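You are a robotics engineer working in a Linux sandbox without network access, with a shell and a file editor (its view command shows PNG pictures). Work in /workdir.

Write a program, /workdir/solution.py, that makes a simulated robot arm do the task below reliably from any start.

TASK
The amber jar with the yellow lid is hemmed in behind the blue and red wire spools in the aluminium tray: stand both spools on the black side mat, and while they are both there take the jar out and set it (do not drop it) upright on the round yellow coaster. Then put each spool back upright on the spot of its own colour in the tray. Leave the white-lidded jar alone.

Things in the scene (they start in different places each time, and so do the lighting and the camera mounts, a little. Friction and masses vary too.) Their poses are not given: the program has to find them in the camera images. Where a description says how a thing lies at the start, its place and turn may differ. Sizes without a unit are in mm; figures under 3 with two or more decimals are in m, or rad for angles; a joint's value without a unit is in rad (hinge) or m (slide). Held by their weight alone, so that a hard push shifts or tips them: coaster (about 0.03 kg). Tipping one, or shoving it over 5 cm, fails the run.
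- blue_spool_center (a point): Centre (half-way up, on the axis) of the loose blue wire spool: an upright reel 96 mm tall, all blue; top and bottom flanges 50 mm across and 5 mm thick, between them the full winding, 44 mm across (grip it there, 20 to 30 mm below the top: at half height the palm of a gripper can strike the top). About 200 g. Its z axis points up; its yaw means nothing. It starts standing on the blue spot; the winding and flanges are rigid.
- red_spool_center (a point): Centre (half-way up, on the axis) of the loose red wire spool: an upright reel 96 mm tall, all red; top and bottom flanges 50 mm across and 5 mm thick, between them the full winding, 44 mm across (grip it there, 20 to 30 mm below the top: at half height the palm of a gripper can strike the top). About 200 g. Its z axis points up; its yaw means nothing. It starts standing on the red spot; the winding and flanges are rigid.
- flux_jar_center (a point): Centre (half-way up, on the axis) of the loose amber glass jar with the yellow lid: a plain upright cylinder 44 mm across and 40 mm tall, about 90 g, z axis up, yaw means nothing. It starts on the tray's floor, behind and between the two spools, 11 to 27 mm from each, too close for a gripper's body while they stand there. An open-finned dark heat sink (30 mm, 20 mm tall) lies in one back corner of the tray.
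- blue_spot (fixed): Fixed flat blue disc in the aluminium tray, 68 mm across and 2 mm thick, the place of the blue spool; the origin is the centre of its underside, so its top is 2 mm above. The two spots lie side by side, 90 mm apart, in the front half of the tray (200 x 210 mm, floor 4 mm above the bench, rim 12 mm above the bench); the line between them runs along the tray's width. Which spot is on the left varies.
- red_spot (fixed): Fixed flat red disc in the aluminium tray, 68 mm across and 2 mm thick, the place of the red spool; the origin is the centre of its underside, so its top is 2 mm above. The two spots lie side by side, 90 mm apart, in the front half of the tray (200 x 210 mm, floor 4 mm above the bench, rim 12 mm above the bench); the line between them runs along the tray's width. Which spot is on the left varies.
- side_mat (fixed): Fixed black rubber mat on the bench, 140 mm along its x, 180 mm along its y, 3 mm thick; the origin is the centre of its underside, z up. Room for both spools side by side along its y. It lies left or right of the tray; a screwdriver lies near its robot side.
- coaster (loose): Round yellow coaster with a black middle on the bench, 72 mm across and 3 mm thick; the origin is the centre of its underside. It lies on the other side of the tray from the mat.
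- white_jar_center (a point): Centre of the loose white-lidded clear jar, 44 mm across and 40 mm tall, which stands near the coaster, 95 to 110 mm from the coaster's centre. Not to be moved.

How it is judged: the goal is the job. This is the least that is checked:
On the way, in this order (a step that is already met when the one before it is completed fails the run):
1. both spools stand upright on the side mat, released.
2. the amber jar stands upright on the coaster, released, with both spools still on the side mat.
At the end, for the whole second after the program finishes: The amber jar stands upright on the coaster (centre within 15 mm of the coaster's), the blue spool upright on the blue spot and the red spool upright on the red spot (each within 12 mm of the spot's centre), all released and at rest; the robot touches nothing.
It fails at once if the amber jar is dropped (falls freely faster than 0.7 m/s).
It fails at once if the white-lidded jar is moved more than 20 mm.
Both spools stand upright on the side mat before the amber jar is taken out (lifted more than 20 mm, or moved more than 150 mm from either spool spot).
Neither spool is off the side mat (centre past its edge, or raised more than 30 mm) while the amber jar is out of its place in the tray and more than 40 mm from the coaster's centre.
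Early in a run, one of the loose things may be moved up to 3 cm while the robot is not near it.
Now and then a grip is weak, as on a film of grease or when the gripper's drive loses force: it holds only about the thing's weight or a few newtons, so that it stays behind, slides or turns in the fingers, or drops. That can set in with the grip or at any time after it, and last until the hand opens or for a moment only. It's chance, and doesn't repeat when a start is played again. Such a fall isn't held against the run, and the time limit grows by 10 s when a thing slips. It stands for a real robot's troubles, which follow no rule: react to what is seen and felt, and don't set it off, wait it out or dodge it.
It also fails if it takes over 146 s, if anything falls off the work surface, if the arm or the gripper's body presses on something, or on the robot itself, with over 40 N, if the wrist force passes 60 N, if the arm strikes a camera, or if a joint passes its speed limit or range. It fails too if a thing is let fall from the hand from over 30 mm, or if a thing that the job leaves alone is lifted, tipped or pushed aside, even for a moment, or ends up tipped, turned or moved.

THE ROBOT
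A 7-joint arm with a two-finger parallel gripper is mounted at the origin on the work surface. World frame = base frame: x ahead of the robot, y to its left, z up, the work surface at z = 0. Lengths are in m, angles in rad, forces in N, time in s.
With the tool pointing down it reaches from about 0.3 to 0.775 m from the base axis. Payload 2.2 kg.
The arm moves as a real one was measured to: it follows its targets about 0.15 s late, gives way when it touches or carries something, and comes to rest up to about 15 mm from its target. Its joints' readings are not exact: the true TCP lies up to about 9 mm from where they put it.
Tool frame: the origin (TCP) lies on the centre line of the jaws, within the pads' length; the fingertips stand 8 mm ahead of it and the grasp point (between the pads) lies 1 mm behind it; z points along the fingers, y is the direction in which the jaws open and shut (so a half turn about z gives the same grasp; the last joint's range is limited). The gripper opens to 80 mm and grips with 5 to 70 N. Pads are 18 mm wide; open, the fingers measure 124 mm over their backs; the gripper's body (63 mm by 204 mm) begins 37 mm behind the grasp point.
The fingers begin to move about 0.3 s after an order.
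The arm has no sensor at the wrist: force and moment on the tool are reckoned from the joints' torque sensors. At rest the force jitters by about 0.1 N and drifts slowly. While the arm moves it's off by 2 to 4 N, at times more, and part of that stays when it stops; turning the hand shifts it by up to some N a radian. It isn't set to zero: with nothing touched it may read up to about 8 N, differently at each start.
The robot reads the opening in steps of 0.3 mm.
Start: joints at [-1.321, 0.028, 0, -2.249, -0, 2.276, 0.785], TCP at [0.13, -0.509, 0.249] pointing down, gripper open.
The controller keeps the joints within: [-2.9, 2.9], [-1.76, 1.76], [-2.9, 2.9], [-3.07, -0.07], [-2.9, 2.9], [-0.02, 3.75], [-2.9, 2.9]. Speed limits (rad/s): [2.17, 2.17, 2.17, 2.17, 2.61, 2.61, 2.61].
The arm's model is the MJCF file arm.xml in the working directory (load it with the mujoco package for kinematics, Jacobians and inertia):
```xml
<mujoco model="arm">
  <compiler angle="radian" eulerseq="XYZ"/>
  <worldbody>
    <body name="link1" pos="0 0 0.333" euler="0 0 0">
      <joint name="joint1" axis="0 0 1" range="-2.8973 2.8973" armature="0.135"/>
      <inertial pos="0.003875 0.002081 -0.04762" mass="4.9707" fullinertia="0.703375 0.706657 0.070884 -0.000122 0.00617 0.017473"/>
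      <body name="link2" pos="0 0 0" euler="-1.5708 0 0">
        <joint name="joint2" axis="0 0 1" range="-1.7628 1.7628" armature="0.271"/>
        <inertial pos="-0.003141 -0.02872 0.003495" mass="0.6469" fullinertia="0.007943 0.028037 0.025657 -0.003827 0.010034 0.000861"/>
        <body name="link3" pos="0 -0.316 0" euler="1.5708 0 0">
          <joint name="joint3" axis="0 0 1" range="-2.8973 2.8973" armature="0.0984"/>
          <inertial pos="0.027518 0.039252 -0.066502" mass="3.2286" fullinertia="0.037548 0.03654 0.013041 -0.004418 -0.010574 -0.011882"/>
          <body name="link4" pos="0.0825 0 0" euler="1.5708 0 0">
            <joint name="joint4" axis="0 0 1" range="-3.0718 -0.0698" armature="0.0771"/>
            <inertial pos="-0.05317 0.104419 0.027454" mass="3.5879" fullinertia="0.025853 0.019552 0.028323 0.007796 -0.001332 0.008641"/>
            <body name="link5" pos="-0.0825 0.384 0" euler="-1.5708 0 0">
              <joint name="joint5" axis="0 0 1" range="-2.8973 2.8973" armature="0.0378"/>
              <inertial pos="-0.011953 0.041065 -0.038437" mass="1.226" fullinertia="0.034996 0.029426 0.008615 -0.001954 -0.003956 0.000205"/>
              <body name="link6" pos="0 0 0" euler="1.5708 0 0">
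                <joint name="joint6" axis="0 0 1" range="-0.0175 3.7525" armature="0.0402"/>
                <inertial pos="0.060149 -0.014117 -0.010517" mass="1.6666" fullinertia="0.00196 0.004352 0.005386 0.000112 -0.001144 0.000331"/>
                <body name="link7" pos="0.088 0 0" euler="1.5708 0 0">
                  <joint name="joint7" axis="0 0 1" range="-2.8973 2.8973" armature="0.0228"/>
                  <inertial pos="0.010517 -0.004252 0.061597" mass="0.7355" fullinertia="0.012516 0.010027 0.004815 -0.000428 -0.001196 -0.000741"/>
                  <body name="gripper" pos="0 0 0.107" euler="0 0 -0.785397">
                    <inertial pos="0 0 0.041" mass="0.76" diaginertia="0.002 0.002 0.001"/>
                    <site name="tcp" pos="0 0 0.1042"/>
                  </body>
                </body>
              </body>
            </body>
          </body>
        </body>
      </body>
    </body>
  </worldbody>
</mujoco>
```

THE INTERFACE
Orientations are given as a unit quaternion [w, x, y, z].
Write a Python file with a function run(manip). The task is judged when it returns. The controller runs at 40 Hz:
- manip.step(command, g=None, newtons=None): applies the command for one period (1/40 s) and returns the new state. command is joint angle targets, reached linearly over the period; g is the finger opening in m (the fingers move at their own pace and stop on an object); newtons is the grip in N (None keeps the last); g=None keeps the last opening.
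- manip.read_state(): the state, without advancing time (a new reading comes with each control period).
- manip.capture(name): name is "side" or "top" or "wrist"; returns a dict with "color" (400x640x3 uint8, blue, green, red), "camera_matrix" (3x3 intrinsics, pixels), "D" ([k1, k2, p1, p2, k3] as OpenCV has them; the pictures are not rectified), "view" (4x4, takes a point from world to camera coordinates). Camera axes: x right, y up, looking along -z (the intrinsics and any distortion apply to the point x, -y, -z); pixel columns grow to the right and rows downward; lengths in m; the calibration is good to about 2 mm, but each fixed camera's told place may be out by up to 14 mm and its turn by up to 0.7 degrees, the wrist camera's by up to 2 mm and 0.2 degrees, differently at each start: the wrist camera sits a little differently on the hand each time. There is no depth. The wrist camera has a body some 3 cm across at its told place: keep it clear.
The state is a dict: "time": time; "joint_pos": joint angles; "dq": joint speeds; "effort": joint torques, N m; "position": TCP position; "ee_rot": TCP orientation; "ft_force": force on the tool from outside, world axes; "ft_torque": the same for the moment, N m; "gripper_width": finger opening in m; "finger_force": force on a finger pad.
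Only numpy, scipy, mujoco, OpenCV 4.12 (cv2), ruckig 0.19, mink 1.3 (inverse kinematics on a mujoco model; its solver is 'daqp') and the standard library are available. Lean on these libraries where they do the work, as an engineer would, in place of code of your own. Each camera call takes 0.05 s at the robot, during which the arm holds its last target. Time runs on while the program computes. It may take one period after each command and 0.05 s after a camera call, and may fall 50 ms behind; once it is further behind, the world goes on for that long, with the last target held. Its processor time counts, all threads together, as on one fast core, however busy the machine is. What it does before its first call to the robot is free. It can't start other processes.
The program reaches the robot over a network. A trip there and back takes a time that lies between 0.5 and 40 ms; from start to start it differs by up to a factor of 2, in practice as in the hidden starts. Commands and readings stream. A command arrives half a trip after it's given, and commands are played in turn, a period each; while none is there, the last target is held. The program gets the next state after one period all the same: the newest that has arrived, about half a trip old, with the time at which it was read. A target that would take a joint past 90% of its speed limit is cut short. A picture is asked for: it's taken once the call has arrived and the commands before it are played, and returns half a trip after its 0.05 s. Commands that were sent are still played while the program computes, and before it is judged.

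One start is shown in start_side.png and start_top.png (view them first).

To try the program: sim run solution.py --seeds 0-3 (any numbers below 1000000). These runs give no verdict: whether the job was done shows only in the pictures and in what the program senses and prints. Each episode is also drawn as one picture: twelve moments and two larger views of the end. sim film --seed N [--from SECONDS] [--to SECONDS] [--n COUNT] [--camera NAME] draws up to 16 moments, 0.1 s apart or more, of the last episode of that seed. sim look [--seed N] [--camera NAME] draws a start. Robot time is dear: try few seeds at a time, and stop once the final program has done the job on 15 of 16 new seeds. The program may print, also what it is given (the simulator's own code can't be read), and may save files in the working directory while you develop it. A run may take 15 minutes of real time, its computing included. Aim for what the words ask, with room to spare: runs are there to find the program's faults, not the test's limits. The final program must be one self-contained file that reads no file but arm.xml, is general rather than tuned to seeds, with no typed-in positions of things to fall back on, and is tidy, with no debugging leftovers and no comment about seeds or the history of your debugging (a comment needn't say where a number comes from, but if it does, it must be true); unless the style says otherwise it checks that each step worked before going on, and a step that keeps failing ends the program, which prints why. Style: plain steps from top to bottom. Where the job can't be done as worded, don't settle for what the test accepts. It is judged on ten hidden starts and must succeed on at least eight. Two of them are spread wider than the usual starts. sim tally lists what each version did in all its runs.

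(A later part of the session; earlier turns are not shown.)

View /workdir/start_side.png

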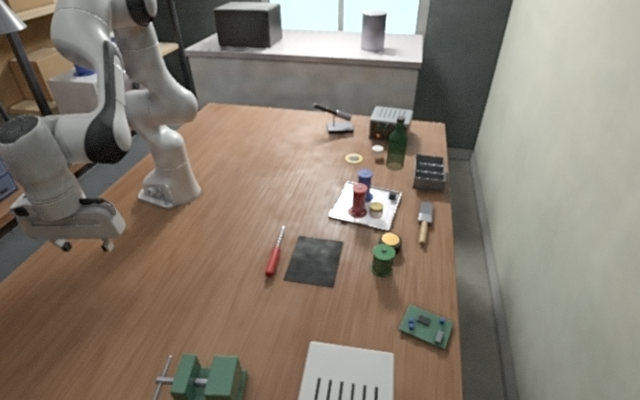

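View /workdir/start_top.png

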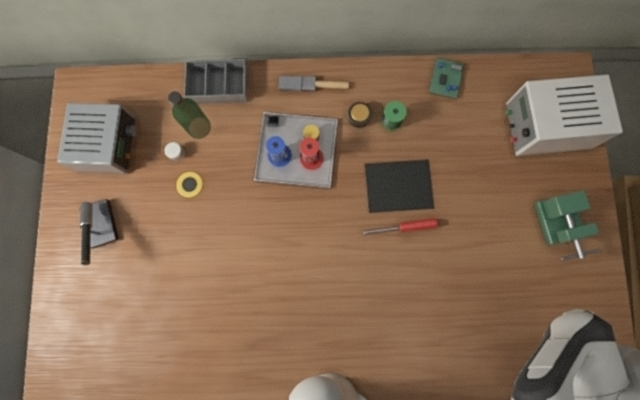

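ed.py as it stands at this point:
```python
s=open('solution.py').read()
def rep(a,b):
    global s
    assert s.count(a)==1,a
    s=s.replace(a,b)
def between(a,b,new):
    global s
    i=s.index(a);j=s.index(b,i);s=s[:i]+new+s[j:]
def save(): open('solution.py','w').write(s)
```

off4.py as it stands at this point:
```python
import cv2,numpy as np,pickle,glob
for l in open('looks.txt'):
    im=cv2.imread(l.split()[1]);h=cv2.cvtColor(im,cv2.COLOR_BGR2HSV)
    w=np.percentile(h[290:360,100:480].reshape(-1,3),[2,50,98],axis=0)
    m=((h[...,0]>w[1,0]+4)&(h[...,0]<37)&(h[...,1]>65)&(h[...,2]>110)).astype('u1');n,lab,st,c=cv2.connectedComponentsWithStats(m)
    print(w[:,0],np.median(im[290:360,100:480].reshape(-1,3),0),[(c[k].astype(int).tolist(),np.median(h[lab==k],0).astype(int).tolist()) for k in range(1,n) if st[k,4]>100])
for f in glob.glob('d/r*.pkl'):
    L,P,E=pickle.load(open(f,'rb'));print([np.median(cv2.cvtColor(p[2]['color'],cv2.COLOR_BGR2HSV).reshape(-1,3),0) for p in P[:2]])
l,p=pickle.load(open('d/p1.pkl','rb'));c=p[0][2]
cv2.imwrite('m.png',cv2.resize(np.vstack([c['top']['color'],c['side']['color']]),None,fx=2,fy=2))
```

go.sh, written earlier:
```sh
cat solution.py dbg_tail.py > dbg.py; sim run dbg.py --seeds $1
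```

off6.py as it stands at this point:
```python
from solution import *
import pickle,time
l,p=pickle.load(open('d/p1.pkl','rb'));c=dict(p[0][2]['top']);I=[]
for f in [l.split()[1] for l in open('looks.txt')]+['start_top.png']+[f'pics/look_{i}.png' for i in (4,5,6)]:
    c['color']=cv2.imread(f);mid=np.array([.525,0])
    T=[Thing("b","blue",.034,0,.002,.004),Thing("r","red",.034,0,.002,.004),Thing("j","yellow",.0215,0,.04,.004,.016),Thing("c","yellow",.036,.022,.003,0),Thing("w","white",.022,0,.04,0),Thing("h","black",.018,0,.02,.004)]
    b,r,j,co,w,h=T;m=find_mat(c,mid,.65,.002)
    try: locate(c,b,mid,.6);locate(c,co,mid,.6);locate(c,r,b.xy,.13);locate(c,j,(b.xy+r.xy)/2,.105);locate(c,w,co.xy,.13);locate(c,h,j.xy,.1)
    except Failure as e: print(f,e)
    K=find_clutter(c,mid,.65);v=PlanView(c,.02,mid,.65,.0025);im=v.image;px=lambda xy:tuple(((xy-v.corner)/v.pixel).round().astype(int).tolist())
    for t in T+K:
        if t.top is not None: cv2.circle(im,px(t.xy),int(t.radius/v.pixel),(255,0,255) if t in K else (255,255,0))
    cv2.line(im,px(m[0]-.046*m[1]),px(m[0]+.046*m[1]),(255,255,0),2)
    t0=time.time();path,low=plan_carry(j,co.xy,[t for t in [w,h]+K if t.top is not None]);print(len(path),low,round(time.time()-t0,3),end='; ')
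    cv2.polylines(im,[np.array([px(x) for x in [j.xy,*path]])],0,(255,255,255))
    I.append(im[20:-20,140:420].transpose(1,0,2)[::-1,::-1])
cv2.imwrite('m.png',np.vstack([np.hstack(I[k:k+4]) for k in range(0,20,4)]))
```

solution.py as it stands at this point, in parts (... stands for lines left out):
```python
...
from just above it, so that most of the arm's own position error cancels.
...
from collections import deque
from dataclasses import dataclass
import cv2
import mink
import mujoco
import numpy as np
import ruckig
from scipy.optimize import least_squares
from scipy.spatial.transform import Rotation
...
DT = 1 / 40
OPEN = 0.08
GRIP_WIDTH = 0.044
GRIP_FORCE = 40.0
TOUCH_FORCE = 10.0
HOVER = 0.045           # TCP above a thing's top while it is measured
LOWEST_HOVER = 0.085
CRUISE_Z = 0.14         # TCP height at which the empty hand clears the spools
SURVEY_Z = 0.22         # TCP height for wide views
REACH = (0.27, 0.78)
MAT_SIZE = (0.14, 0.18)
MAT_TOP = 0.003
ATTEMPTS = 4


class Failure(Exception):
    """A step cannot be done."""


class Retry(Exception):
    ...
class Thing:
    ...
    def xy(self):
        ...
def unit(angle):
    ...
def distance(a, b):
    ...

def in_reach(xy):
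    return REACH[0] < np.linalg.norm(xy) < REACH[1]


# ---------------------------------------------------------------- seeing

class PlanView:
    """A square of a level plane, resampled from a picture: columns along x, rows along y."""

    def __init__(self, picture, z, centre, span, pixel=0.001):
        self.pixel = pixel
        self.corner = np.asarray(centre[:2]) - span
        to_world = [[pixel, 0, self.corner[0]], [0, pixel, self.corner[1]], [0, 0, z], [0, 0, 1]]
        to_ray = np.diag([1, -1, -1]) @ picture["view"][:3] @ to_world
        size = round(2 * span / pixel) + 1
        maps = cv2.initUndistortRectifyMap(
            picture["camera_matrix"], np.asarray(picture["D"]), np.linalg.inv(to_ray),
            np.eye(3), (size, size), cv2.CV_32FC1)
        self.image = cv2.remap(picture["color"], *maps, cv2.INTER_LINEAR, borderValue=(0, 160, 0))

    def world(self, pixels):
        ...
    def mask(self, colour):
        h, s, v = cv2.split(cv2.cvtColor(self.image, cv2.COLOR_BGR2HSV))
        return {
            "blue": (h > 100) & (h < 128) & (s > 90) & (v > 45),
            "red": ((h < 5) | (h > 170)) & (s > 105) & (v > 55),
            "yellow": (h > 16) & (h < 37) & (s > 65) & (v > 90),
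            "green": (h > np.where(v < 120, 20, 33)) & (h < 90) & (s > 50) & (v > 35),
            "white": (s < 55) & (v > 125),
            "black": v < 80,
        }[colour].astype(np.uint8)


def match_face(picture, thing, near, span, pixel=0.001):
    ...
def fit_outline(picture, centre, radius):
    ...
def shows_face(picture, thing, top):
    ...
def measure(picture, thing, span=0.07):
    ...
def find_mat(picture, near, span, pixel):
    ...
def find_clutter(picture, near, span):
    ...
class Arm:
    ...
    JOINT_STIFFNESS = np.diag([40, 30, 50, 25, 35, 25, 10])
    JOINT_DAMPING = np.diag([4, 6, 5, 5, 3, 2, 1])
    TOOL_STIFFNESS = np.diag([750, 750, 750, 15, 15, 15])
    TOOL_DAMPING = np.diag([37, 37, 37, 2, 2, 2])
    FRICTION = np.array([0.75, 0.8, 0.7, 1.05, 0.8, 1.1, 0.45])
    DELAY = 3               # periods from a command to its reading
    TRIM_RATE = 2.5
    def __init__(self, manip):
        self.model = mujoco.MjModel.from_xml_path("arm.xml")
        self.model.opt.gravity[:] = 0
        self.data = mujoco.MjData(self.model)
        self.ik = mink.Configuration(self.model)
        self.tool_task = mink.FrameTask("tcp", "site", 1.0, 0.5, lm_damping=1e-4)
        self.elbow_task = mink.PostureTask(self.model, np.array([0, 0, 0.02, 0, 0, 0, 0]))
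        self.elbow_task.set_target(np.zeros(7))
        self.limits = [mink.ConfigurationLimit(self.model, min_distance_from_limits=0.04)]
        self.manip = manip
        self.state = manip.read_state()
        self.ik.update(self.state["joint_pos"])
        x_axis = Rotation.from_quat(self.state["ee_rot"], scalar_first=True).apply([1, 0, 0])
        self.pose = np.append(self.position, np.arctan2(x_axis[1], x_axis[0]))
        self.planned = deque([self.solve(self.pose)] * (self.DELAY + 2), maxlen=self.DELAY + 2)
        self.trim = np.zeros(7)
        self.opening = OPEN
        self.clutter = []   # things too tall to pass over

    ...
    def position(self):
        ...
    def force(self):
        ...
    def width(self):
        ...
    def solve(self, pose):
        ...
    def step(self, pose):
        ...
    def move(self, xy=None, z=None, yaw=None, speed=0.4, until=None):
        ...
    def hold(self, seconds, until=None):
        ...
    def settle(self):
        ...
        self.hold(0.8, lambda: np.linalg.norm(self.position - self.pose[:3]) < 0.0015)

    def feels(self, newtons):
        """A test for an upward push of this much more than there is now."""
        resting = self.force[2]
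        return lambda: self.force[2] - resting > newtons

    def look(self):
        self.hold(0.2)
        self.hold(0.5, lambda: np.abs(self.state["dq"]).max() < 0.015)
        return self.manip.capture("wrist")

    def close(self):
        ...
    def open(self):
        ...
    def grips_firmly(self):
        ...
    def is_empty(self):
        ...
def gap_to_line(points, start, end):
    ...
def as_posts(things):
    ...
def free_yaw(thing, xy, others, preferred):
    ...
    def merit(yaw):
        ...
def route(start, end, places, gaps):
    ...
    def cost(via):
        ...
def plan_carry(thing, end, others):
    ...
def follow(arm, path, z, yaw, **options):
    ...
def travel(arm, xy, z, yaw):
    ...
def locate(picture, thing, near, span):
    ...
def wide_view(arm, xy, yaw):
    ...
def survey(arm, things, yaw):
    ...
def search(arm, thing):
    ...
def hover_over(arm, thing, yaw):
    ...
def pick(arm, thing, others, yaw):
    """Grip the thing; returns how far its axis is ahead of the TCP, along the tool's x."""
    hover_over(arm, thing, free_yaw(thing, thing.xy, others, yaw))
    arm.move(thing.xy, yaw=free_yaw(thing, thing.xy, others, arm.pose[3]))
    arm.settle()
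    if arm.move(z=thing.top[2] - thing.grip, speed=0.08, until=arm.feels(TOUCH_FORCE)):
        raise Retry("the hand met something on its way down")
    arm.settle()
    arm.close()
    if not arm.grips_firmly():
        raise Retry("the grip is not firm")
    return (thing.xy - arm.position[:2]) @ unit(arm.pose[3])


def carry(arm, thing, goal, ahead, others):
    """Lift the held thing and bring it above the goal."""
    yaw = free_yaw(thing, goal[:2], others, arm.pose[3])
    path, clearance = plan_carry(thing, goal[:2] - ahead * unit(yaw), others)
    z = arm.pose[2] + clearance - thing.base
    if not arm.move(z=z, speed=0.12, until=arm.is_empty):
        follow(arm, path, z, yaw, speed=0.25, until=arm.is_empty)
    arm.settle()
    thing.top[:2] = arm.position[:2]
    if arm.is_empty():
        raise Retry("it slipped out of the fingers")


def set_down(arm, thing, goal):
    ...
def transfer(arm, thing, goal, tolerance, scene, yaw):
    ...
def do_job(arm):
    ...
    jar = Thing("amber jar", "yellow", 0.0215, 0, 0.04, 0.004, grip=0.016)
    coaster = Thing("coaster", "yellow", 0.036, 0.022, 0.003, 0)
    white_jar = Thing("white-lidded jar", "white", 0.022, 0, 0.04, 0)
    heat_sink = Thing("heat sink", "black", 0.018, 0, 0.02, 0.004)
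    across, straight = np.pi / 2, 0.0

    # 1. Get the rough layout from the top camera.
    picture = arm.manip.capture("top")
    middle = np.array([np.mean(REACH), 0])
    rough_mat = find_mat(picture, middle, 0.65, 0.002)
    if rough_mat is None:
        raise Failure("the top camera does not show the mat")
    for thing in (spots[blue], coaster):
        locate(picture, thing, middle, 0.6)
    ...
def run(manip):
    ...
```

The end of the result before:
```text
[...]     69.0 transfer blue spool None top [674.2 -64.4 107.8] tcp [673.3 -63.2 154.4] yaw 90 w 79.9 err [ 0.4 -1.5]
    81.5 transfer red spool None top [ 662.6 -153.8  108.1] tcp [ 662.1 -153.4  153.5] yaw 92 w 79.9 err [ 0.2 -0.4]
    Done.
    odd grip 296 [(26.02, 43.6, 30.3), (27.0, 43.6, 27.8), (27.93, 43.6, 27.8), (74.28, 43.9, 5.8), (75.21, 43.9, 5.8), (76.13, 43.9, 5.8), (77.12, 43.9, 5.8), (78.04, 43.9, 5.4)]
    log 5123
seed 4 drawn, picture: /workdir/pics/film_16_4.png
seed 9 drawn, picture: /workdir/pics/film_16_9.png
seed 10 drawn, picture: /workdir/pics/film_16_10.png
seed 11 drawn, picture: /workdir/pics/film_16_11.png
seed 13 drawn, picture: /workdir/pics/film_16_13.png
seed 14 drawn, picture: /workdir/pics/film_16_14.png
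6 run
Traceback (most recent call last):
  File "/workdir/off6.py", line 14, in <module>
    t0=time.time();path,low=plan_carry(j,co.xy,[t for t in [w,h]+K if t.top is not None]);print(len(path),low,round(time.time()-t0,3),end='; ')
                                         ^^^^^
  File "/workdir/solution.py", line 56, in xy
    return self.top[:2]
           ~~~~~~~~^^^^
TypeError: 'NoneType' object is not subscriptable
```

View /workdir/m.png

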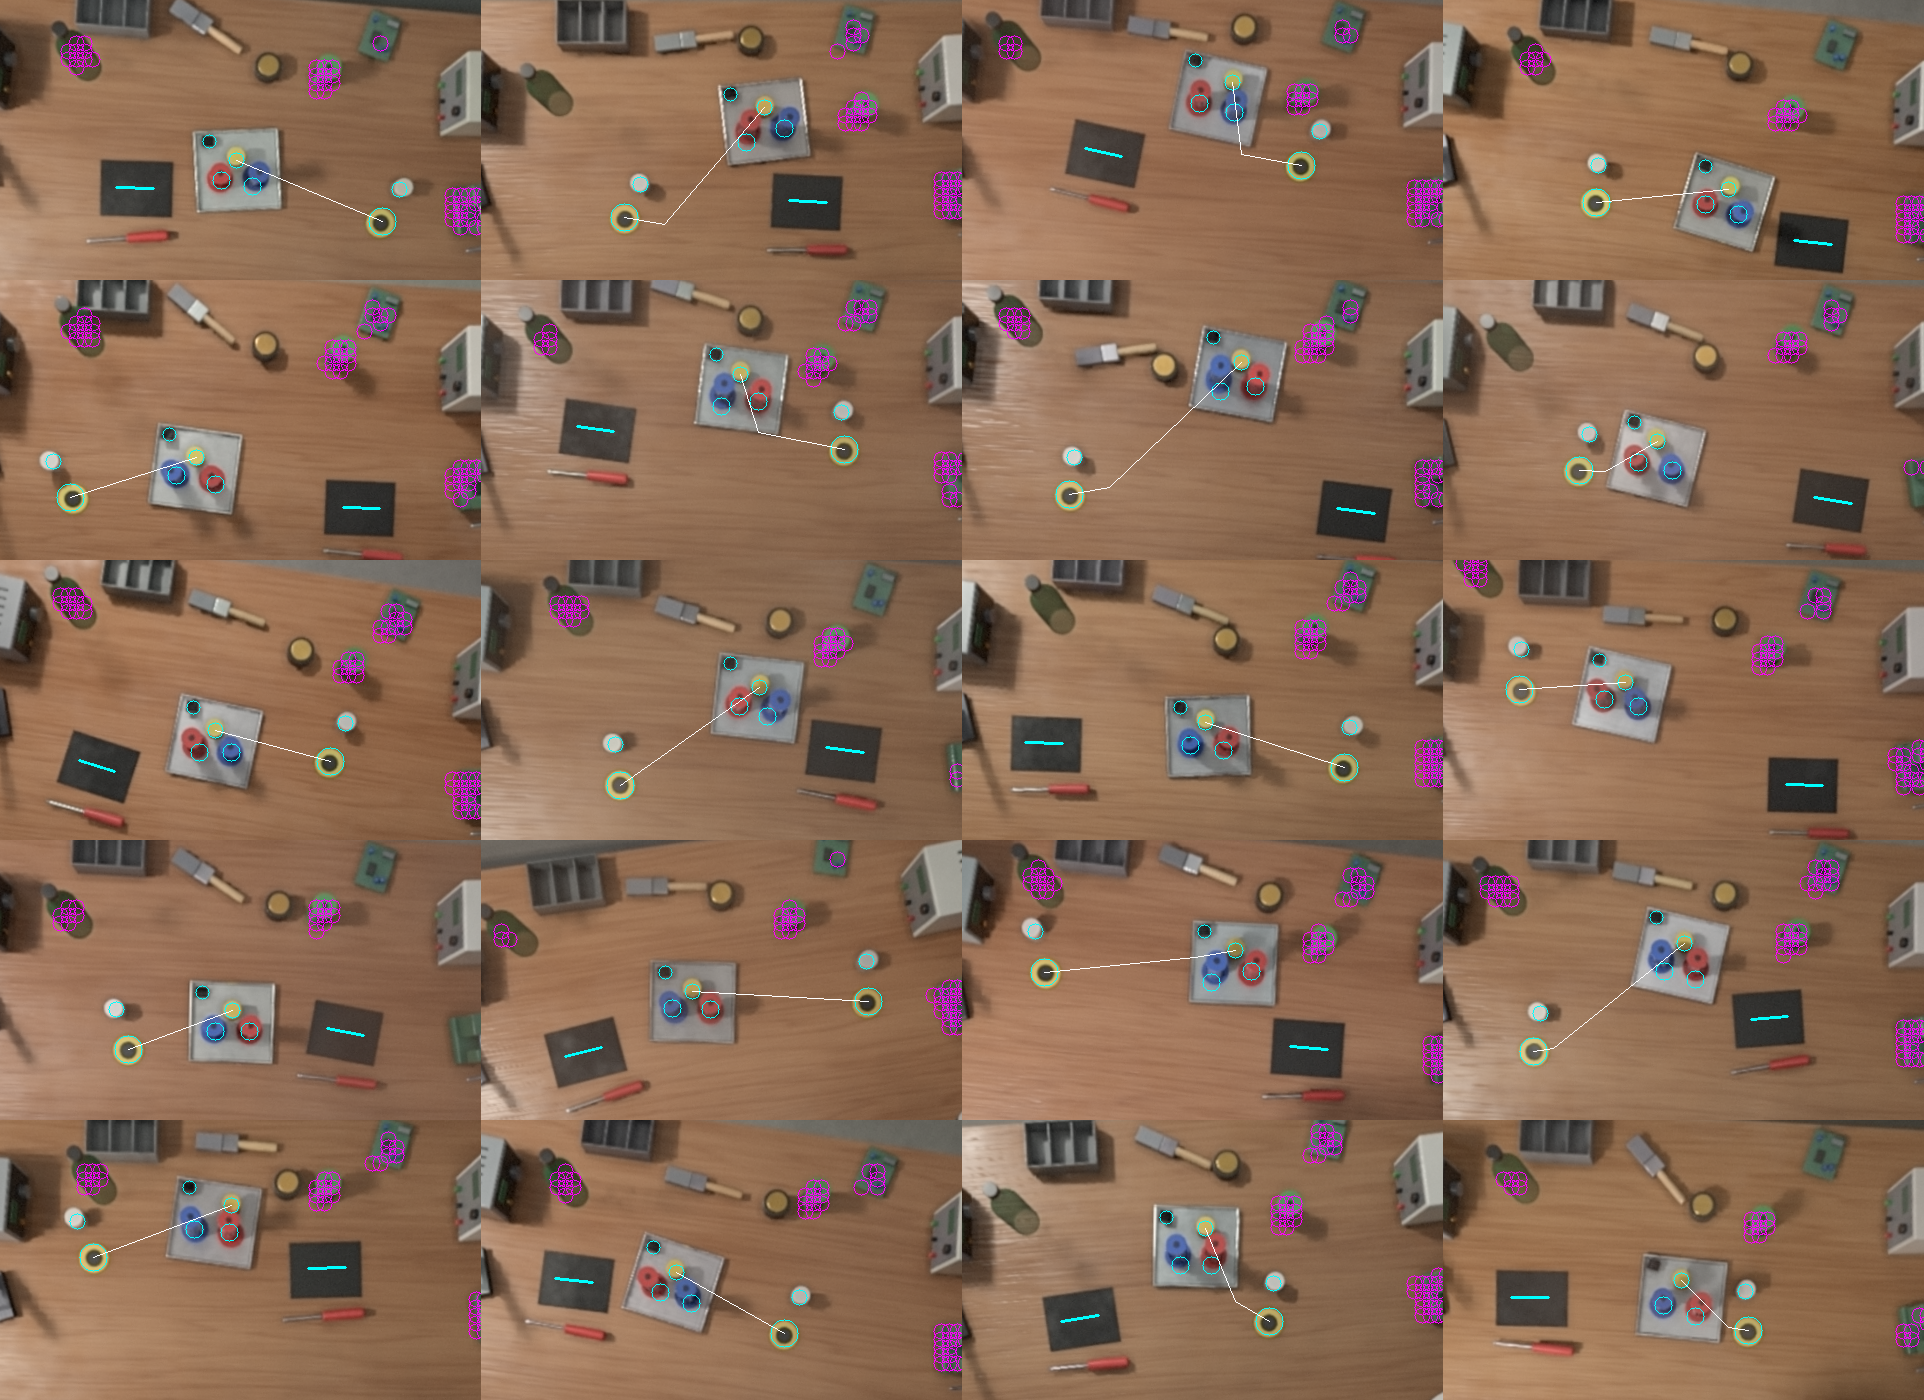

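```bash
cd /workdir; python - <<'E'
from ed import *
rep('(s > 90) & (v > 45)','(s > 55) & (v > 35)')
rep('(s > 105) & (v > 55)','(s > 85) & (v > 45)')
rep('ATTEMPTS = 4','ATTEMPTS = 5')
between("    z = arm.pose[2] + clearance","    arm.settle()",'''    origin = thing.top - [0, 0, thing.height]
    if not arm.move(z=arm.pose[2] + clearance - thing.base, speed=0.12, until=arm.is_empty):
        if not arm.grips_firmly():
            set_down(arm, thing, origin)
            raise Retry("the grip weakened while lifting")
        follow(arm, path, z, yaw, speed=0.25, until=arm.is_empty)
''')
save()
E
for s in $(seq 24 47); do sim look --seed $s --camera top; done >>looks.txt
python - <<'E'
s=open('off6.py').read()
s=s.replace("from solution import *","S=[]\nexec(open('solution.py').read().replace('    return np.append(view.world((column','    S.append((thing.name,scores[row,column]))\\n    return np.append(view.world((column').replace('    return best\\n','    S.append((\"mat\",least));return best\\n'))")
s=s.replace("print(len(path),low,round(time.time()-t0,3),end='; ')","")
s=s.replace("cv2.imwrite(","I=I[16:40]\nfor n in 'b r j c w h mat'.split(): print(n,np.sort([v for k,v in S if k==n])[[0,1,2,-2,-1]].round(2))\ncv2.imwrite(").replace("range(0,20,4)","range(0,24,4)")
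open('off6.py','w').write(s)
E
python off6.py; python off3.py
```

View /workdir/m.png

```text
/workdir/pics/look_41.png the top camera does not show the h
b [0.81 0.83 0.84 0.97 0.97]
r [0.74 0.87 0.88 0.95 0.96]
j [0.84 0.84 0.85 0.94 0.95]
c [0.68 0.69 0.71 0.85 0.86]
w [0.9  0.9  0.91 0.97 0.97]
h [0.06 0.61 0.63 0.89 0.9 ]
mat [0.03 0.04 0.05 0.22 0.26]
d/r13571.pkl [442.4 330.7] (50.8, 'amber jar', True, array([-0.7, -0.7, -1.3])) ('cov', True, array([ 0.5, -0.1,  0.2]))
d/r21705.pkl [ 370.9 -226.4] ('cov', True, array([ 0.2, -0.5,  0.4]))
d/r26720.pkl [401.8 239.5] ('cov', True, array([ 0., -0.,  0.]))
d/r38261.pkl [552.2 312. ] ('cov', True, array([ 0.5, -0.1,  0. ])) (56.0, 'coaster', False, array([ 3., -3.,  0.]))
d/r41431.pkl [ 443.5 -231. ] (16.3, 'amber jar', True, array([ 0.2, -0.7, -1.4])) ('cov', True, array([ 0.8, -0. ,  0.6])) (50.0, 'coaster', False, array([ 3., -3.,  0.]))
d/r5123.pkl [ 359.9 -410.7] (18.7, 'amber jar', True, array([ 0.1, -1.3, -2.5])) ('cov', True, array([ 0.6, -0.4,  0.6])) (55.4, 'coaster', False, array([ 3., -3.,  0.]))
d/r5649.pkl [480. 360.] ('cov', True, array([ 0.2, -0. ,  0.5])) (52.4, 'coaster', False, array([ 3., -3.,  0.]))
d/r60108.pkl [ 347. -350.] (4.5, 'red spool', True, array([0.3, 0.6, 2.1])) (4.5, 'amber jar', True, array([ 0.8, -1.4, -3.3])) (17.0, 'amber jar', True, array([ 0.3, -0.5, -1.9])) ('cov', True, array([ 0.9, -0.8,  0.5])) (51.1, 'coaster', False, array([ 3., -3.,  0.]))
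d/r72498.pkl [468.5 348.9] ('cov', True, array([-0. , -0. ,  0.4]))
d/r75181.pkl [510.4 220.7] ('cov', True, array([ 0.2, -1.1,  0.4])) (54.0, 'coaster', False, array([ 3., -3.,  0.]))
d/r75508.pkl [449.7 286.5] (52.5, 'amber jar', True, array([-1.6, -0.7, -2.3])) ('cov', True, array([ 0.3,  0.3, -0.1]))
d/r86382.pkl [ 458.5 -201.1] (53.2, 'amber jar', True, array([ 0.8,  1.1, -4.1])) ('cov', True, array([ 0.1, -0.2,  1. ])) (55.0, 'amber jar', True, array([-1.2, -0.9, -3.2])) ('cov', True, array([ 3.9, -2.1, -1.3]))
top blue spool [111.  77.  74.] [117. 141. 176.]
top red spool [  0. 125. 147.] [  2. 151. 196.]
top amber jar [ 21.  94. 147.] [ 28. 141. 205.]
top coaster [ 20.  86. 177.] [ 27. 125. 230.]
top white-lidded jar [ 13.   8. 167.] [ 38.  32. 231.]
top wood [ 12. 102. 130.] [ 14. 127. 168.]
blue spool [110. 119. 128.] [114. 157. 239.]
red spool [  0. 124. 123.] [  1. 163. 247.]
red spot [  0. 134. 134.] [  1.  161.  188.1]
blue spot [111. 112.  75.] [114. 154. 170.]
coaster [ 21.  118.  146.1] [ 28. 144. 227.]
amber jar [ 21.  123.   93.3] [ 28. 145. 219.]
white-lidded jar [  5.   6. 183.] [ 24.  18. 223.]
```

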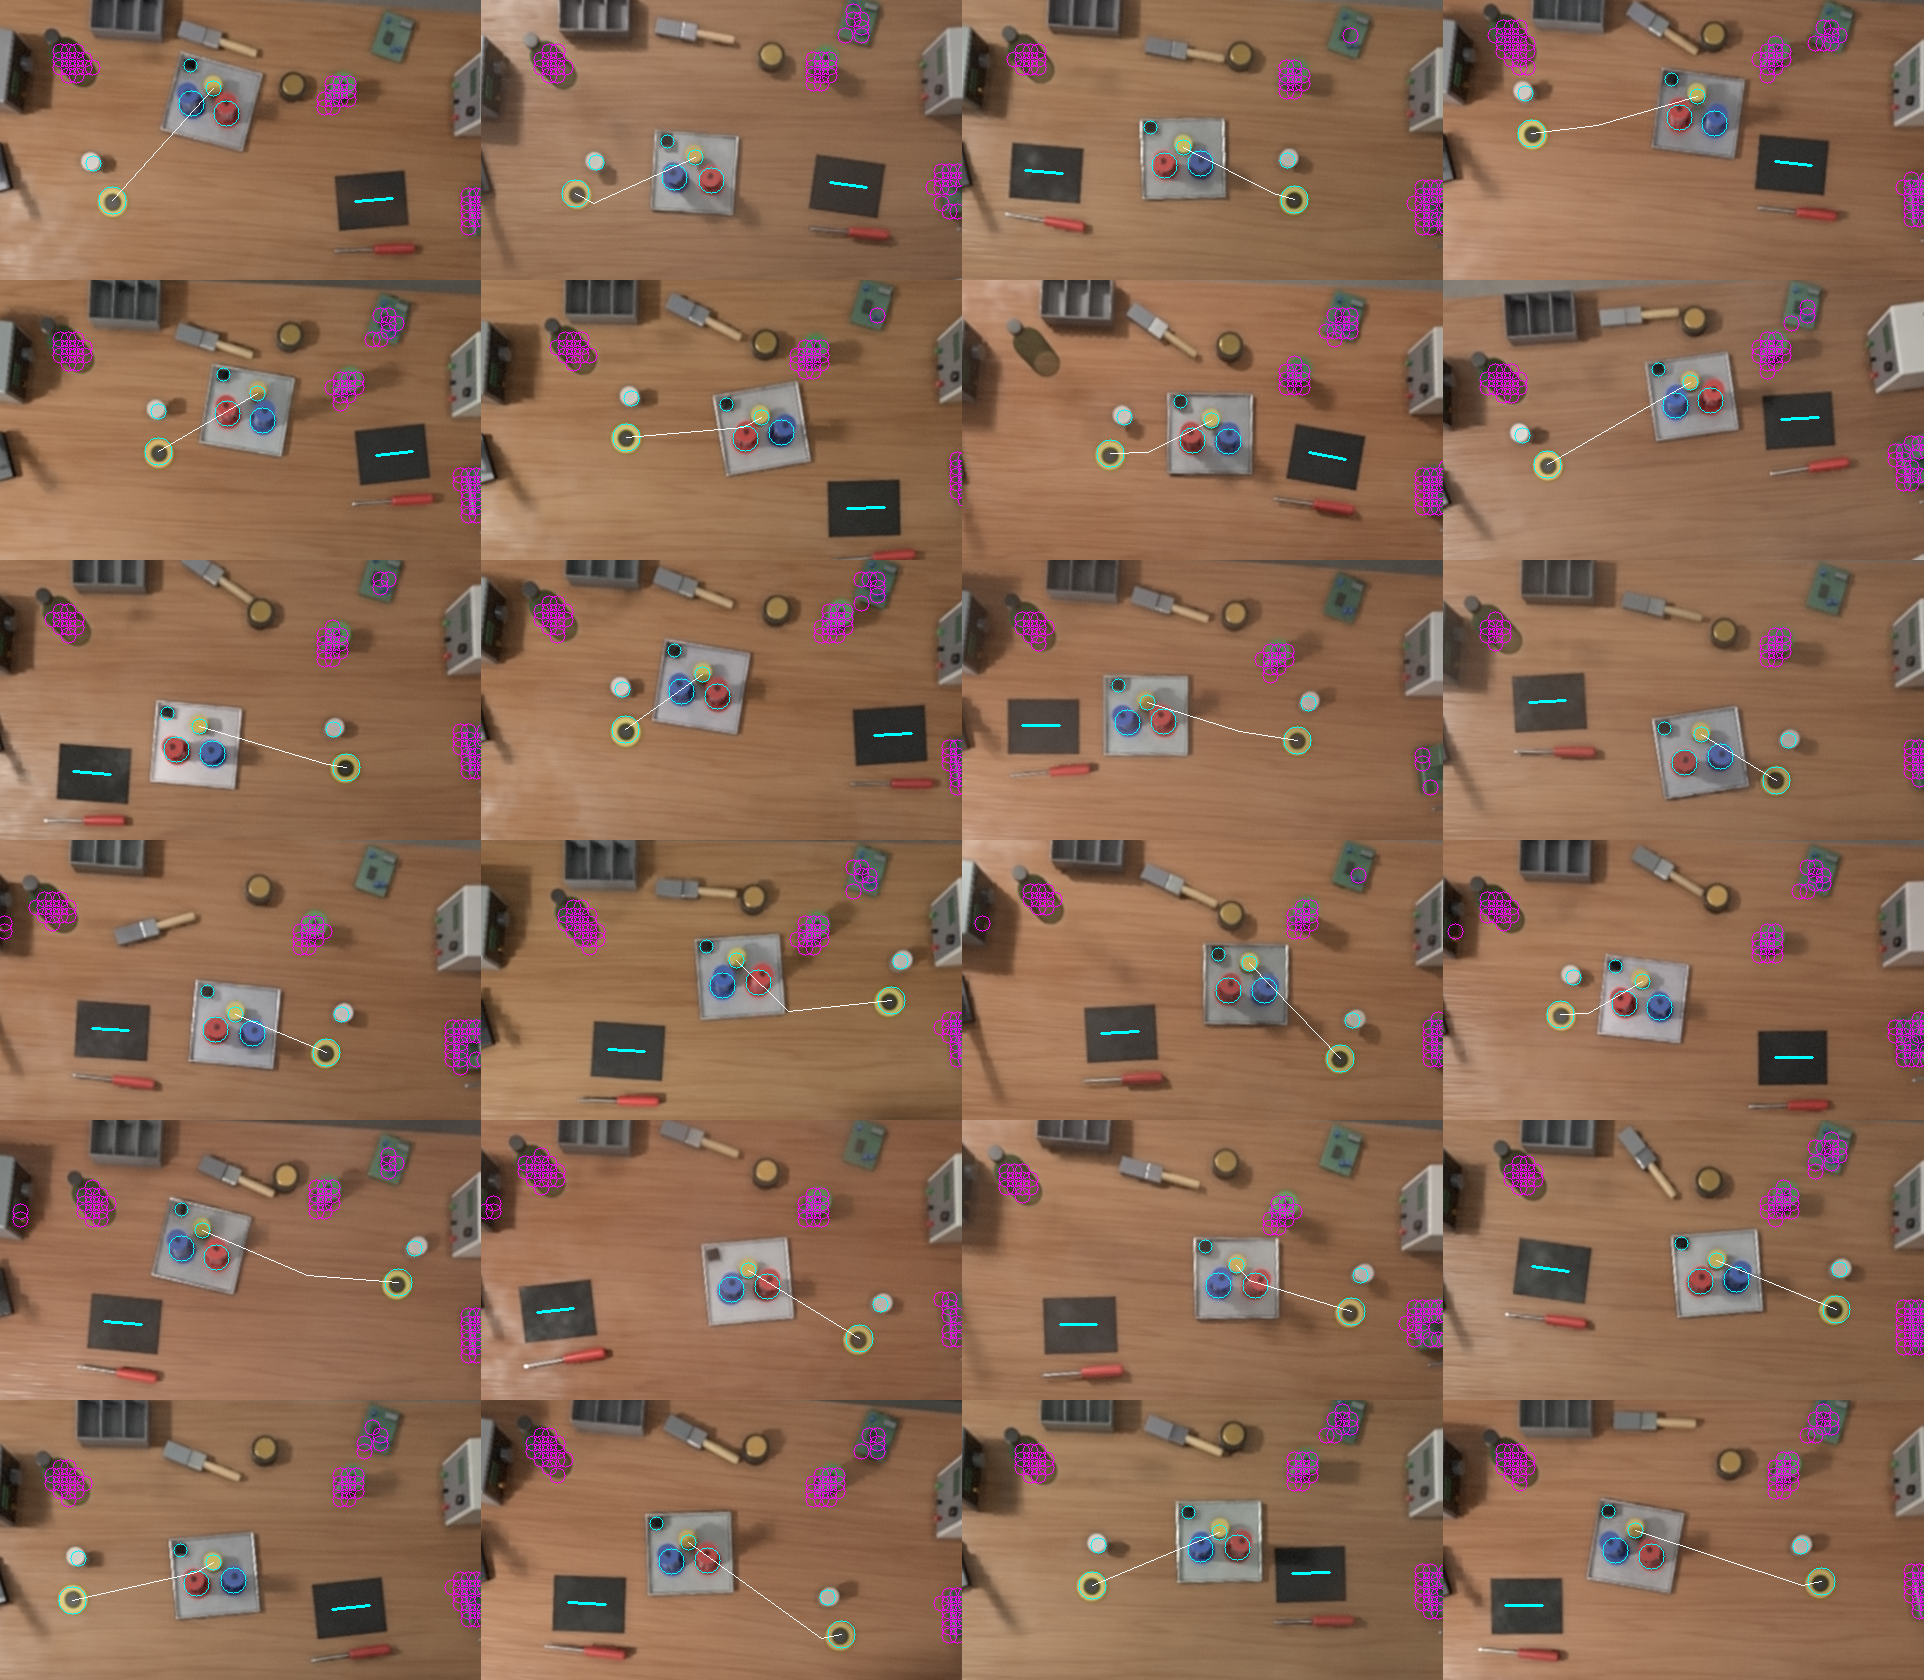

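```bash
cd /workdir; python off4.py | sed -n '17,40p' | cut -c1-200; python - <<'E'
from ed import *
rep('(h > 16) & (h < 37)','(h > self.bench_hue + 3) & (h < 37)')
rep('''        self.pixel = pixel
''','''        self.pixel = pixel
        self.bench_hue = picture["bench_hue"]
''')
rep('''class PlanView:''','''def bench_hue(picture):
    """Hue of the wood, which varies from reddish to nearly yellow."""
    h, s, _ = cv2.split(cv2.cvtColor(picture["color"], cv2.COLOR_BGR2HSV))
    return np.median(h[s > 60])


class PlanView:''')
rep('''        return self.manip.capture("wrist")''','''        return self.capture("wrist")''')
rep('''    def look(self):''','''    def capture(self, camera):
        """A picture, along with the bench's hue as the first picture showed it."""
        picture = self.manip.capture(camera)
        if self.bench_hue is None:
            self.bench_hue = bench_hue(picture)
        return dict(picture, bench_hue=self.bench_hue)

    def look(self):''')
rep('''        self.clutter = [] ''','''        self.bench_hue = None
        self.clutter = [] ''')
rep('arm.manip.capture("top")','arm.capture("top")')
save()
E
sed -i "s/c\['color'\]=cv2.imread(f);/c['color']=cv2.imread(f);c['bench_hue']=bench_hue(c);/" off6.py; python off6.py
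sh go.sh 27,37,42
cat > inj.py <<'E'

_done=set();_c=carry
def carry(arm,thing,goal,*a):
    if thing.name in ('amber jar','red spool') and thing.name not in _done:
        _done.add(thing.name);st=arm.manip.step;p0=arm.position;fr=np.random.default_rng().uniform(.0,.6);T=[]
        def step(c,g,n):
            if not T and distance(arm.position,p0)>fr*distance(p0,goal): T.append(arm.state['time']);print('inject',thing.name,T,fr)
            return st(c,.065 if T and arm.state['time']<T[0]+.3 else g,n)
        arm.manip.step=step
        try: return _c(arm,thing,goal,*a)
        finally: arm.manip.step=st
    return _c(arm,thing,goal,*a)
E
cat solution.py dbg_tail.py inj.py > dbgi.py; sim run dbgi.py --seeds 29,35,46
```

```text
[12. 13. 13.] [ 80. 110. 149.] [([365, 130], [19, 129, 134]), ([294, 133], [24, 118, 181]), ([204, 241], [23, 113, 203])]
[12. 13. 13.] [ 79. 104. 139.] [([407, 103], [23, 89, 122]), ([361, 105], [19, 116, 161]), ([296, 193], [21, 109, 193]), ([189, 234], [21, 112, 195])]
[13. 14. 14.] [ 79. 108. 143.] [([351, 106], [19, 131, 141]), ([303, 184], [28, 104, 193]), ([408, 230], [26, 117, 171])]
[12. 12. 12.] [ 85. 113. 153.] [([343, 90], [19, 127, 144]), ([330, 138], [25, 110, 188]), ([185, 181], [24, 116, 196])]
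[13. 13. 14.] [ 88. 120. 159.] [([361, 106], [20, 125, 135]), ([335, 153], [22, 119, 176]), ([247, 213], [21, 122, 204])]
[13. 14. 14.] [ 80. 112. 150.] [([356, 112], [19, 132, 132]), ([355, 173], [26, 114, 189]), ([234, 200], [24, 116, 201])]
[12. 12. 12.] [ 73. 101. 144.] [([341, 114], [19, 126, 138]), ([328, 178], [25, 108, 192]), ([237, 215], [23, 115, 190])]
[12. 12. 13.] [ 85. 110. 146.] [([326, 94], [18, 124, 164]), ([296, 91], [17, 86, 184]), ([325, 145], [22, 115, 198]), ([198, 226], [22, 115, 207])]
[ 9. 13. 13.] [ 79. 107. 145.] [([335, 104], [19, 127, 142]), ([284, 203], [24, 118, 196]), ([420, 237], [23, 130, 174])]
[12. 13. 13.] [ 82. 112. 152.] [([366, 100], [19, 127, 153]), ([303, 156], [25, 120, 178]), ([234, 212], [24, 114, 197])]
[11. 12. 13.] [ 87. 117. 160.] [([346, 105], [17, 125, 163]), ([269, 182], [22, 116, 157]), ([409, 213], [21, 121, 172])]
[12. 13. 13.] [ 82. 109. 146.] [([354, 119], [19, 125, 139]), ([338, 207], [24, 109, 183]), ([410, 249], [22, 120, 154])]
[12. 13. 13.] [ 81. 109. 147.] [([333, 101], [18, 123, 156]), ([380, 125], [22, 94, 120]), ([317, 208], [25, 106, 200]), ([403, 243], [24, 119, 182])]
[11. 14. 15.] [ 86. 121. 159.] [([334, 159], [27, 115, 179]), ([474, 193], [25, 119, 175])]
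[12. 13. 13.] [ 76. 105. 146.] [([407, 113], [22, 93, 123]), ([343, 122], [19, 124, 154]), ([362, 162], [25, 105, 189]), ([452, 246], [24, 123, 167])]
[12. 12. 13.] [ 84. 112. 151.] [([347, 107], [18, 123, 174]), ([281, 180], [21, 114, 196]), ([210, 217], [21, 114, 201])]
[11. 11. 12.] [ 93. 119. 163.] [([357, 107], [18, 120, 179]), ([332, 116], [16, 81, 193]), ([285, 152], [26, 110, 154]), ([464, 196], [24, 117, 173])]
[11. 11. 12.] [ 78. 105. 150.] [([356, 103], [17, 122, 178]), ([345, 186], [23, 110, 195]), ([451, 247], [21, 123, 176])]
[12. 12. 13.] [ 76. 104. 142.] [([337, 96], [18, 123, 155]), ([389, 126], [21, 97, 126]), ([352, 181], [21, 108, 197]), ([458, 221], [21, 121, 179])]
[12. 13. 14.] [ 81. 108. 144.] [([340, 111], [19, 127, 141]), ([351, 177], [25, 112, 186]), ([461, 218], [24, 122, 169])]
[13. 13. 14.] [ 84. 112. 147.] [([338, 101], [19, 123, 154]), ([296, 200], [25, 108, 199]), ([168, 240], [23, 107, 209])]
[11. 12. 13.] [ 89. 119. 163.] [([347, 100], [18, 123, 173]), ([316, 104], [18, 84, 190]), ([290, 179], [22, 122, 160]), ([436, 263], [21, 122, 176])]
[14. 14. 15.] [ 84. 112. 144.] [([343, 90], [19, 130, 142]), ([336, 168], [25, 109, 189]), ([220, 225], [24, 114, 200])]
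[11. 12. 13.] [ 87. 116. 158.] [([359, 112], [18, 125, 158]), ([277, 170], [22, 118, 163]), ([448, 213], [21, 125, 174])]
/workdir/pics/look_41.png the top camera does not show the h
b [0.81 0.83 0.84 0.97 0.97]
r [0.74 0.87 0.88 0.95 0.96]
j [0.84 0.85 0.85 0.94 0.95]
c [0.68 0.69 0.7  0.85 0.85]
w [0.9  0.9  0.91 0.97 0.97]
h [0.06 0.61 0.63 0.89 0.9 ]
mat [0.03 0.04 0.05 0.22 0.26]
seed 27: stopped at 8.92 s: the program stopped with an error, or used up its computing time (8.92 s, 0.12 s of it while the program computed)
  peaks (forces smoothed over 0.04 s; joint_speed as a share of its limit): {'wrist_N': 3.04, 'joint_speed': 0.33}
  printed:
    Traceback (most recent call last):
      File "/workdir/dbg.py", line 637, in run
        try: _run(_M(m))
             ~~~~^^^^^^^
      File "/workdir/dbg.py", line 602, in run
        do_job(Arm(manip))
        ~~~~~~^^^^^^^^^^^^
      File "/workdir/dbg.py", line 579, in do_job
        transfer(arm, spool, np.append(place, MAT_TOP), 0.015, scene, across)
        ~~~~~~~~^^^^^^^^^^^^^^^^^^^^^^^^^^^^^^^^^^^^^^^^^^^^^^^^^^^^^^^^^^^^^
      File "/workdir/dbg.py", line 625, in g
        try: r=f(*a,**k); return r
               ~^^^^^^^^
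      File "/workdir/dbg.py", line 524, in transfer
        carry(arm, thing, goal, ahead, others)
        ~~~~~^^^^^^^^^^^^^^^^^^^^^^^^^^^^^^^^^
      File "/workdir/dbg.py", line 625, in g
        try: r=f(*a,**k); return r
               ~^^^^^^^^
      File "/workdir/dbg.py", line 498, in carry
        follow(arm, path, z, yaw, speed=0.25, until=arm.is_empty)
                          ^
    NameError: name 'z' is not defined
    8.8 carry blue spool EXC top [610.8 -78.9 106.2] tcp [612.6 -78.8 109.6] yaw 93 w 43.3
    8.8 transfer blue spool EXC top [610.8 -78.9 106.2] tcp [612.6 -78.8 109.6] yaw 93 w 43.3 err [ 92.6 261.2]
    log 36316
seed 37: stopped at 10.45 s: the program stopped with an error, or used up its computing time (10.45 s, 0.07 s of it while the program computed)
  peaks (forces smoothed over 0.04 s; joint_speed as a share of its limit): {'wrist_N': 3.48, 'joint_speed': 0.61}
  printed:
    Traceback (most recent call last):
      File "/workdir/dbg.py", line 637, in run
        try: _run(_M(m))
             ~~~~^^^^^^^
      File "/workdir/dbg.py", line 602, in run
        do_job(Arm(manip))
        ~~~~~~^^^^^^^^^^^^
      File "/workdir/dbg.py", line 579, in do_job
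        transfer(arm, spool, np.append(place, MAT_TOP), 0.015, scene, across)
        ~~~~~~~~^^^^^^^^^^^^^^^^^^^^^^^^^^^^^^^^^^^^^^^^^^^^^^^^^^^^^^^^^^^^^
      File "/workdir/dbg.py", line 625, in g
        try: r=f(*a,**k); return r
               ~^^^^^^^^
      File "/workdir/dbg.py", line 524, in transfer
        carry(arm, thing, goal, ahead, others)
        ~~~~~^^^^^^^^^^^^^^^^^^^^^^^^^^^^^^^^^
      File "/workdir/dbg.py", line 625, in g
        try: r=f(*a,**k); return r
               ~^^^^^^^^
      File "/workdir/dbg.py", line 498, in carry
        follow(arm, path, z, yaw, speed=0.25, until=arm.is_empty)
                          ^
    NameError: name 'z' is not defined
    10.3 carry blue spool EXC top [582.6  -5.6 105.7] tcp [581.8  -5.6 110.2] yaw 89 w 43.3
    10.3 transfer blue spool EXC top [582.6  -5.6 105.7] tcp [581.8  -5.6 110.2] yaw 89 w 43.3 err [ 158.9 -285.2]
    log 27331
seed 42: stopped at 11.09 s: the program stopped with an error, or used up its computing time (11.09 s, 0.09 s of it while the program computed)
  peaks (forces smoothed over 0.04 s; joint_speed as a share of its limit): {'wrist_N': 2.47, 'joint_speed': 0.64}
  printed:
    Traceback (most recent call last):
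      File "/workdir/dbg.py", line 637, in run
        try: _run(_M(m))
             ~~~~^^^^^^^
      File "/workdir/dbg.py", line 602, in run
        do_job(Arm(manip))
        ~~~~~~^^^^^^^^^^^^
      File "/workdir/dbg.py", line 579, in do_job
        transfer(arm, spool, np.append(place, MAT_TOP), 0.015, scene, across)
        ~~~~~~~~^^^^^^^^^^^^^^^^^^^^^^^^^^^^^^^^^^^^^^^^^^^^^^^^^^^^^^^^^^^^^
      File "/workdir/dbg.py", line 625, in g
        try: r=f(*a,**k); return r
               ~^^^^^^^^
      File "/workdir/dbg.py", line 524, in transfer
        carry(arm, thing, goal, ahead, others)
        ~~~~~^^^^^^^^^^^^^^^^^^^^^^^^^^^^^^^^^
      File "/workdir/dbg.py", line 625, in g
        try: r=f(*a,**k); return r
               ~^^^^^^^^
      File "/workdir/dbg.py", line 498, in carry
        follow(arm, path, z, yaw, speed=0.25, until=arm.is_empty)
                          ^
    NameError: name 'z' is not defined
    10.9 carry blue spool EXC top [513.2 -77.  106.3] tcp [512.3 -76.8 111.5] yaw 91 w 43.3
    10.9 transfer blue spool EXC top [513.2 -77.  106.3] tcp [512.3 -76.8 111.5] yaw 91 w 43.3 err [ 123.4 -385.9]
    log 96531
seed 27 drawn, picture: /workdir/pics/film_19_27.png
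seed 37 drawn, picture: /workdir/pics/film_19_37.png
seed 42 drawn, picture: /workdir/pics/film_19_42.png
3 run
seed 29: stopped at 8.86 s: the program stopped with an error, or used up its computing time (8.86 s, 0.08 s of it while the program computed)
  peaks (forces smoothed over 0.04 s; joint_speed as a share of its limit): {'wrist_N': 2.39, 'joint_speed': 0.26}
  printed:
    Traceback (most recent call last):
      File "/workdir/dbgi.py", line 637, in run
        try: _run(_M(m))
             ~~~~^^^^^^^
      File "/workdir/dbgi.py", line 602, in run
        do_job(Arm(manip))
        ~~~~~~^^^^^^^^^^^^
      File "/workdir/dbgi.py", line 579, in do_job
        transfer(arm, spool, np.append(place, MAT_TOP), 0.015, scene, across)
        ~~~~~~~~^^^^^^^^^^^^^^^^^^^^^^^^^^^^^^^^^^^^^^^^^^^^^^^^^^^^^^^^^^^^^
      File "/workdir/dbgi.py", line 625, in g
        try: r=f(*a,**k); return r
               ~^^^^^^^^
      File "/workdir/dbgi.py", line 524, in transfer
        carry(arm, thing, goal, ahead, others)
        ~~~~~^^^^^^^^^^^^^^^^^^^^^^^^^^^^^^^^^
      File "/workdir/dbgi.py", line 659, in carry
        return _c(arm,thing,goal,*a)
      File "/workdir/dbgi.py", line 625, in g
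        try: r=f(*a,**k); return r
               ~^^^^^^^^
      File "/workdir/dbgi.py", line 498, in carry
        follow(arm, path, z, yaw, speed=0.25, until=arm.is_empty)
                          ^
    NameError: name 'z' is not defined
    8.7 carry blue spool EXC top [ 556.2 -151.5  107.5] tcp [ 558.2 -152.2  111.1] yaw 100 w 43.3
    8.7 transfer blue spool EXC top [ 556.2 -151.5  107.5] tcp [ 558.2 -152.2  111.1] yaw 100 w 43.3 err [186.1 263.3]
    log 99306
seed 35: stopped at 10.12 s: the program stopped with an error, or used up its computing time (10.12 s, 0.12 s of it while the program computed)
  peaks (forces smoothed over 0.04 s; joint_speed as a share of its limit): {'wrist_N': 2.99, 'joint_speed': 0.58}
  printed:
    Traceback (most recent call last):
      File "/workdir/dbgi.py", line 637, in run
        try: _run(_M(m))
             ~~~~^^^^^^^
      File "/workdir/dbgi.py", line 602, in run
        do_job(Arm(manip))
        ~~~~~~^^^^^^^^^^^^
      File "/workdir/dbgi.py", line 579, in do_job
        transfer(arm, spool, np.append(place, MAT_TOP), 0.015, scene, across)
        ~~~~~~~~^^^^^^^^^^^^^^^^^^^^^^^^^^^^^^^^^^^^^^^^^^^^^^^^^^^^^^^^^^^^^
      File "/workdir/dbgi.py", line 625, in g
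        try: r=f(*a,**k); return r
               ~^^^^^^^^
      File "/workdir/dbgi.py", line 524, in transfer
        carry(arm, thing, goal, ahead, others)
        ~~~~~^^^^^^^^^^^^^^^^^^^^^^^^^^^^^^^^^
      File "/workdir/dbgi.py", line 657, in carry
        try: return _c(arm,thing,goal,*a)
                    ~~^^^^^^^^^^^^^^^^^^^
      File "/workdir/dbgi.py", line 625, in g
        try: r=f(*a,**k); return r
               ~^^^^^^^^
      File "/workdir/dbgi.py", line 498, in carry
        follow(arm, path, z, yaw, speed=0.25, until=arm.is_empty)
                          ^
    NameError: name 'z' is not defined
    9.9 carry red spool EXC top [434.8 -22.2 104.3] tcp [435.  -22.2 108.4] yaw 92 w 43.3
    9.9 transfer red spool EXC top [434.8 -22.2 104.3] tcp [435.  -22.2 108.4] yaw 92 w 43.3 err [-145.  -387.1]
    log 22846
seed 46: stopped at 10.45 s: the program stopped with an error, or used up its computing time (10.45 s, 0.07 s of it while the program computed)
  peaks (forces smoothed over 0.04 s; joint_speed as a share of its limit): {'wrist_N': 3.73, 'joint_speed': 0.29}
  printed:
    Traceback (most recent call last):
      File "/workdir/dbgi.py", line 637, in run
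        try: _run(_M(m))
             ~~~~^^^^^^^
      File "/workdir/dbgi.py", line 602, in run
        do_job(Arm(manip))
        ~~~~~~^^^^^^^^^^^^
      File "/workdir/dbgi.py", line 579, in do_job
        transfer(arm, spool, np.append(place, MAT_TOP), 0.015, scene, across)
        ~~~~~~~~^^^^^^^^^^^^^^^^^^^^^^^^^^^^^^^^^^^^^^^^^^^^^^^^^^^^^^^^^^^^^
      File "/workdir/dbgi.py", line 625, in g
        try: r=f(*a,**k); return r
               ~^^^^^^^^
      File "/workdir/dbgi.py", line 524, in transfer
        carry(arm, thing, goal, ahead, others)
        ~~~~~^^^^^^^^^^^^^^^^^^^^^^^^^^^^^^^^^
      File "/workdir/dbgi.py", line 657, in carry
        try: return _c(arm,thing,goal,*a)
                    ~~^^^^^^^^^^^^^^^^^^^
      File "/workdir/dbgi.py", line 625, in g
        try: r=f(*a,**k); return r
               ~^^^^^^^^
      File "/workdir/dbgi.py", line 498, in carry
        follow(arm, path, z, yaw, speed=0.25, until=arm.is_empty)
                          ^
    NameError: name 'z' is not defined
    10.3 carry red spool EXC top [ 543.7 -107.2  106.4] tcp [ 542.1 -106.7  111.7] yaw 89 w 43.3
    10.3 transfer red spool EXC top [ 543.7 -107.2  106.4] tcp [ 542.1 -106.7  111.7] yaw 89 w 43.3 err [ 56.2 239.7]
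    log 91907
seed 29 drawn, picture: /workdir/pics/film_22_29.png
seed 35 drawn, picture: /workdir/pics/film_22_35.png
seed 46 drawn, picture: /workdir/pics/film_22_46.png
3 run
```

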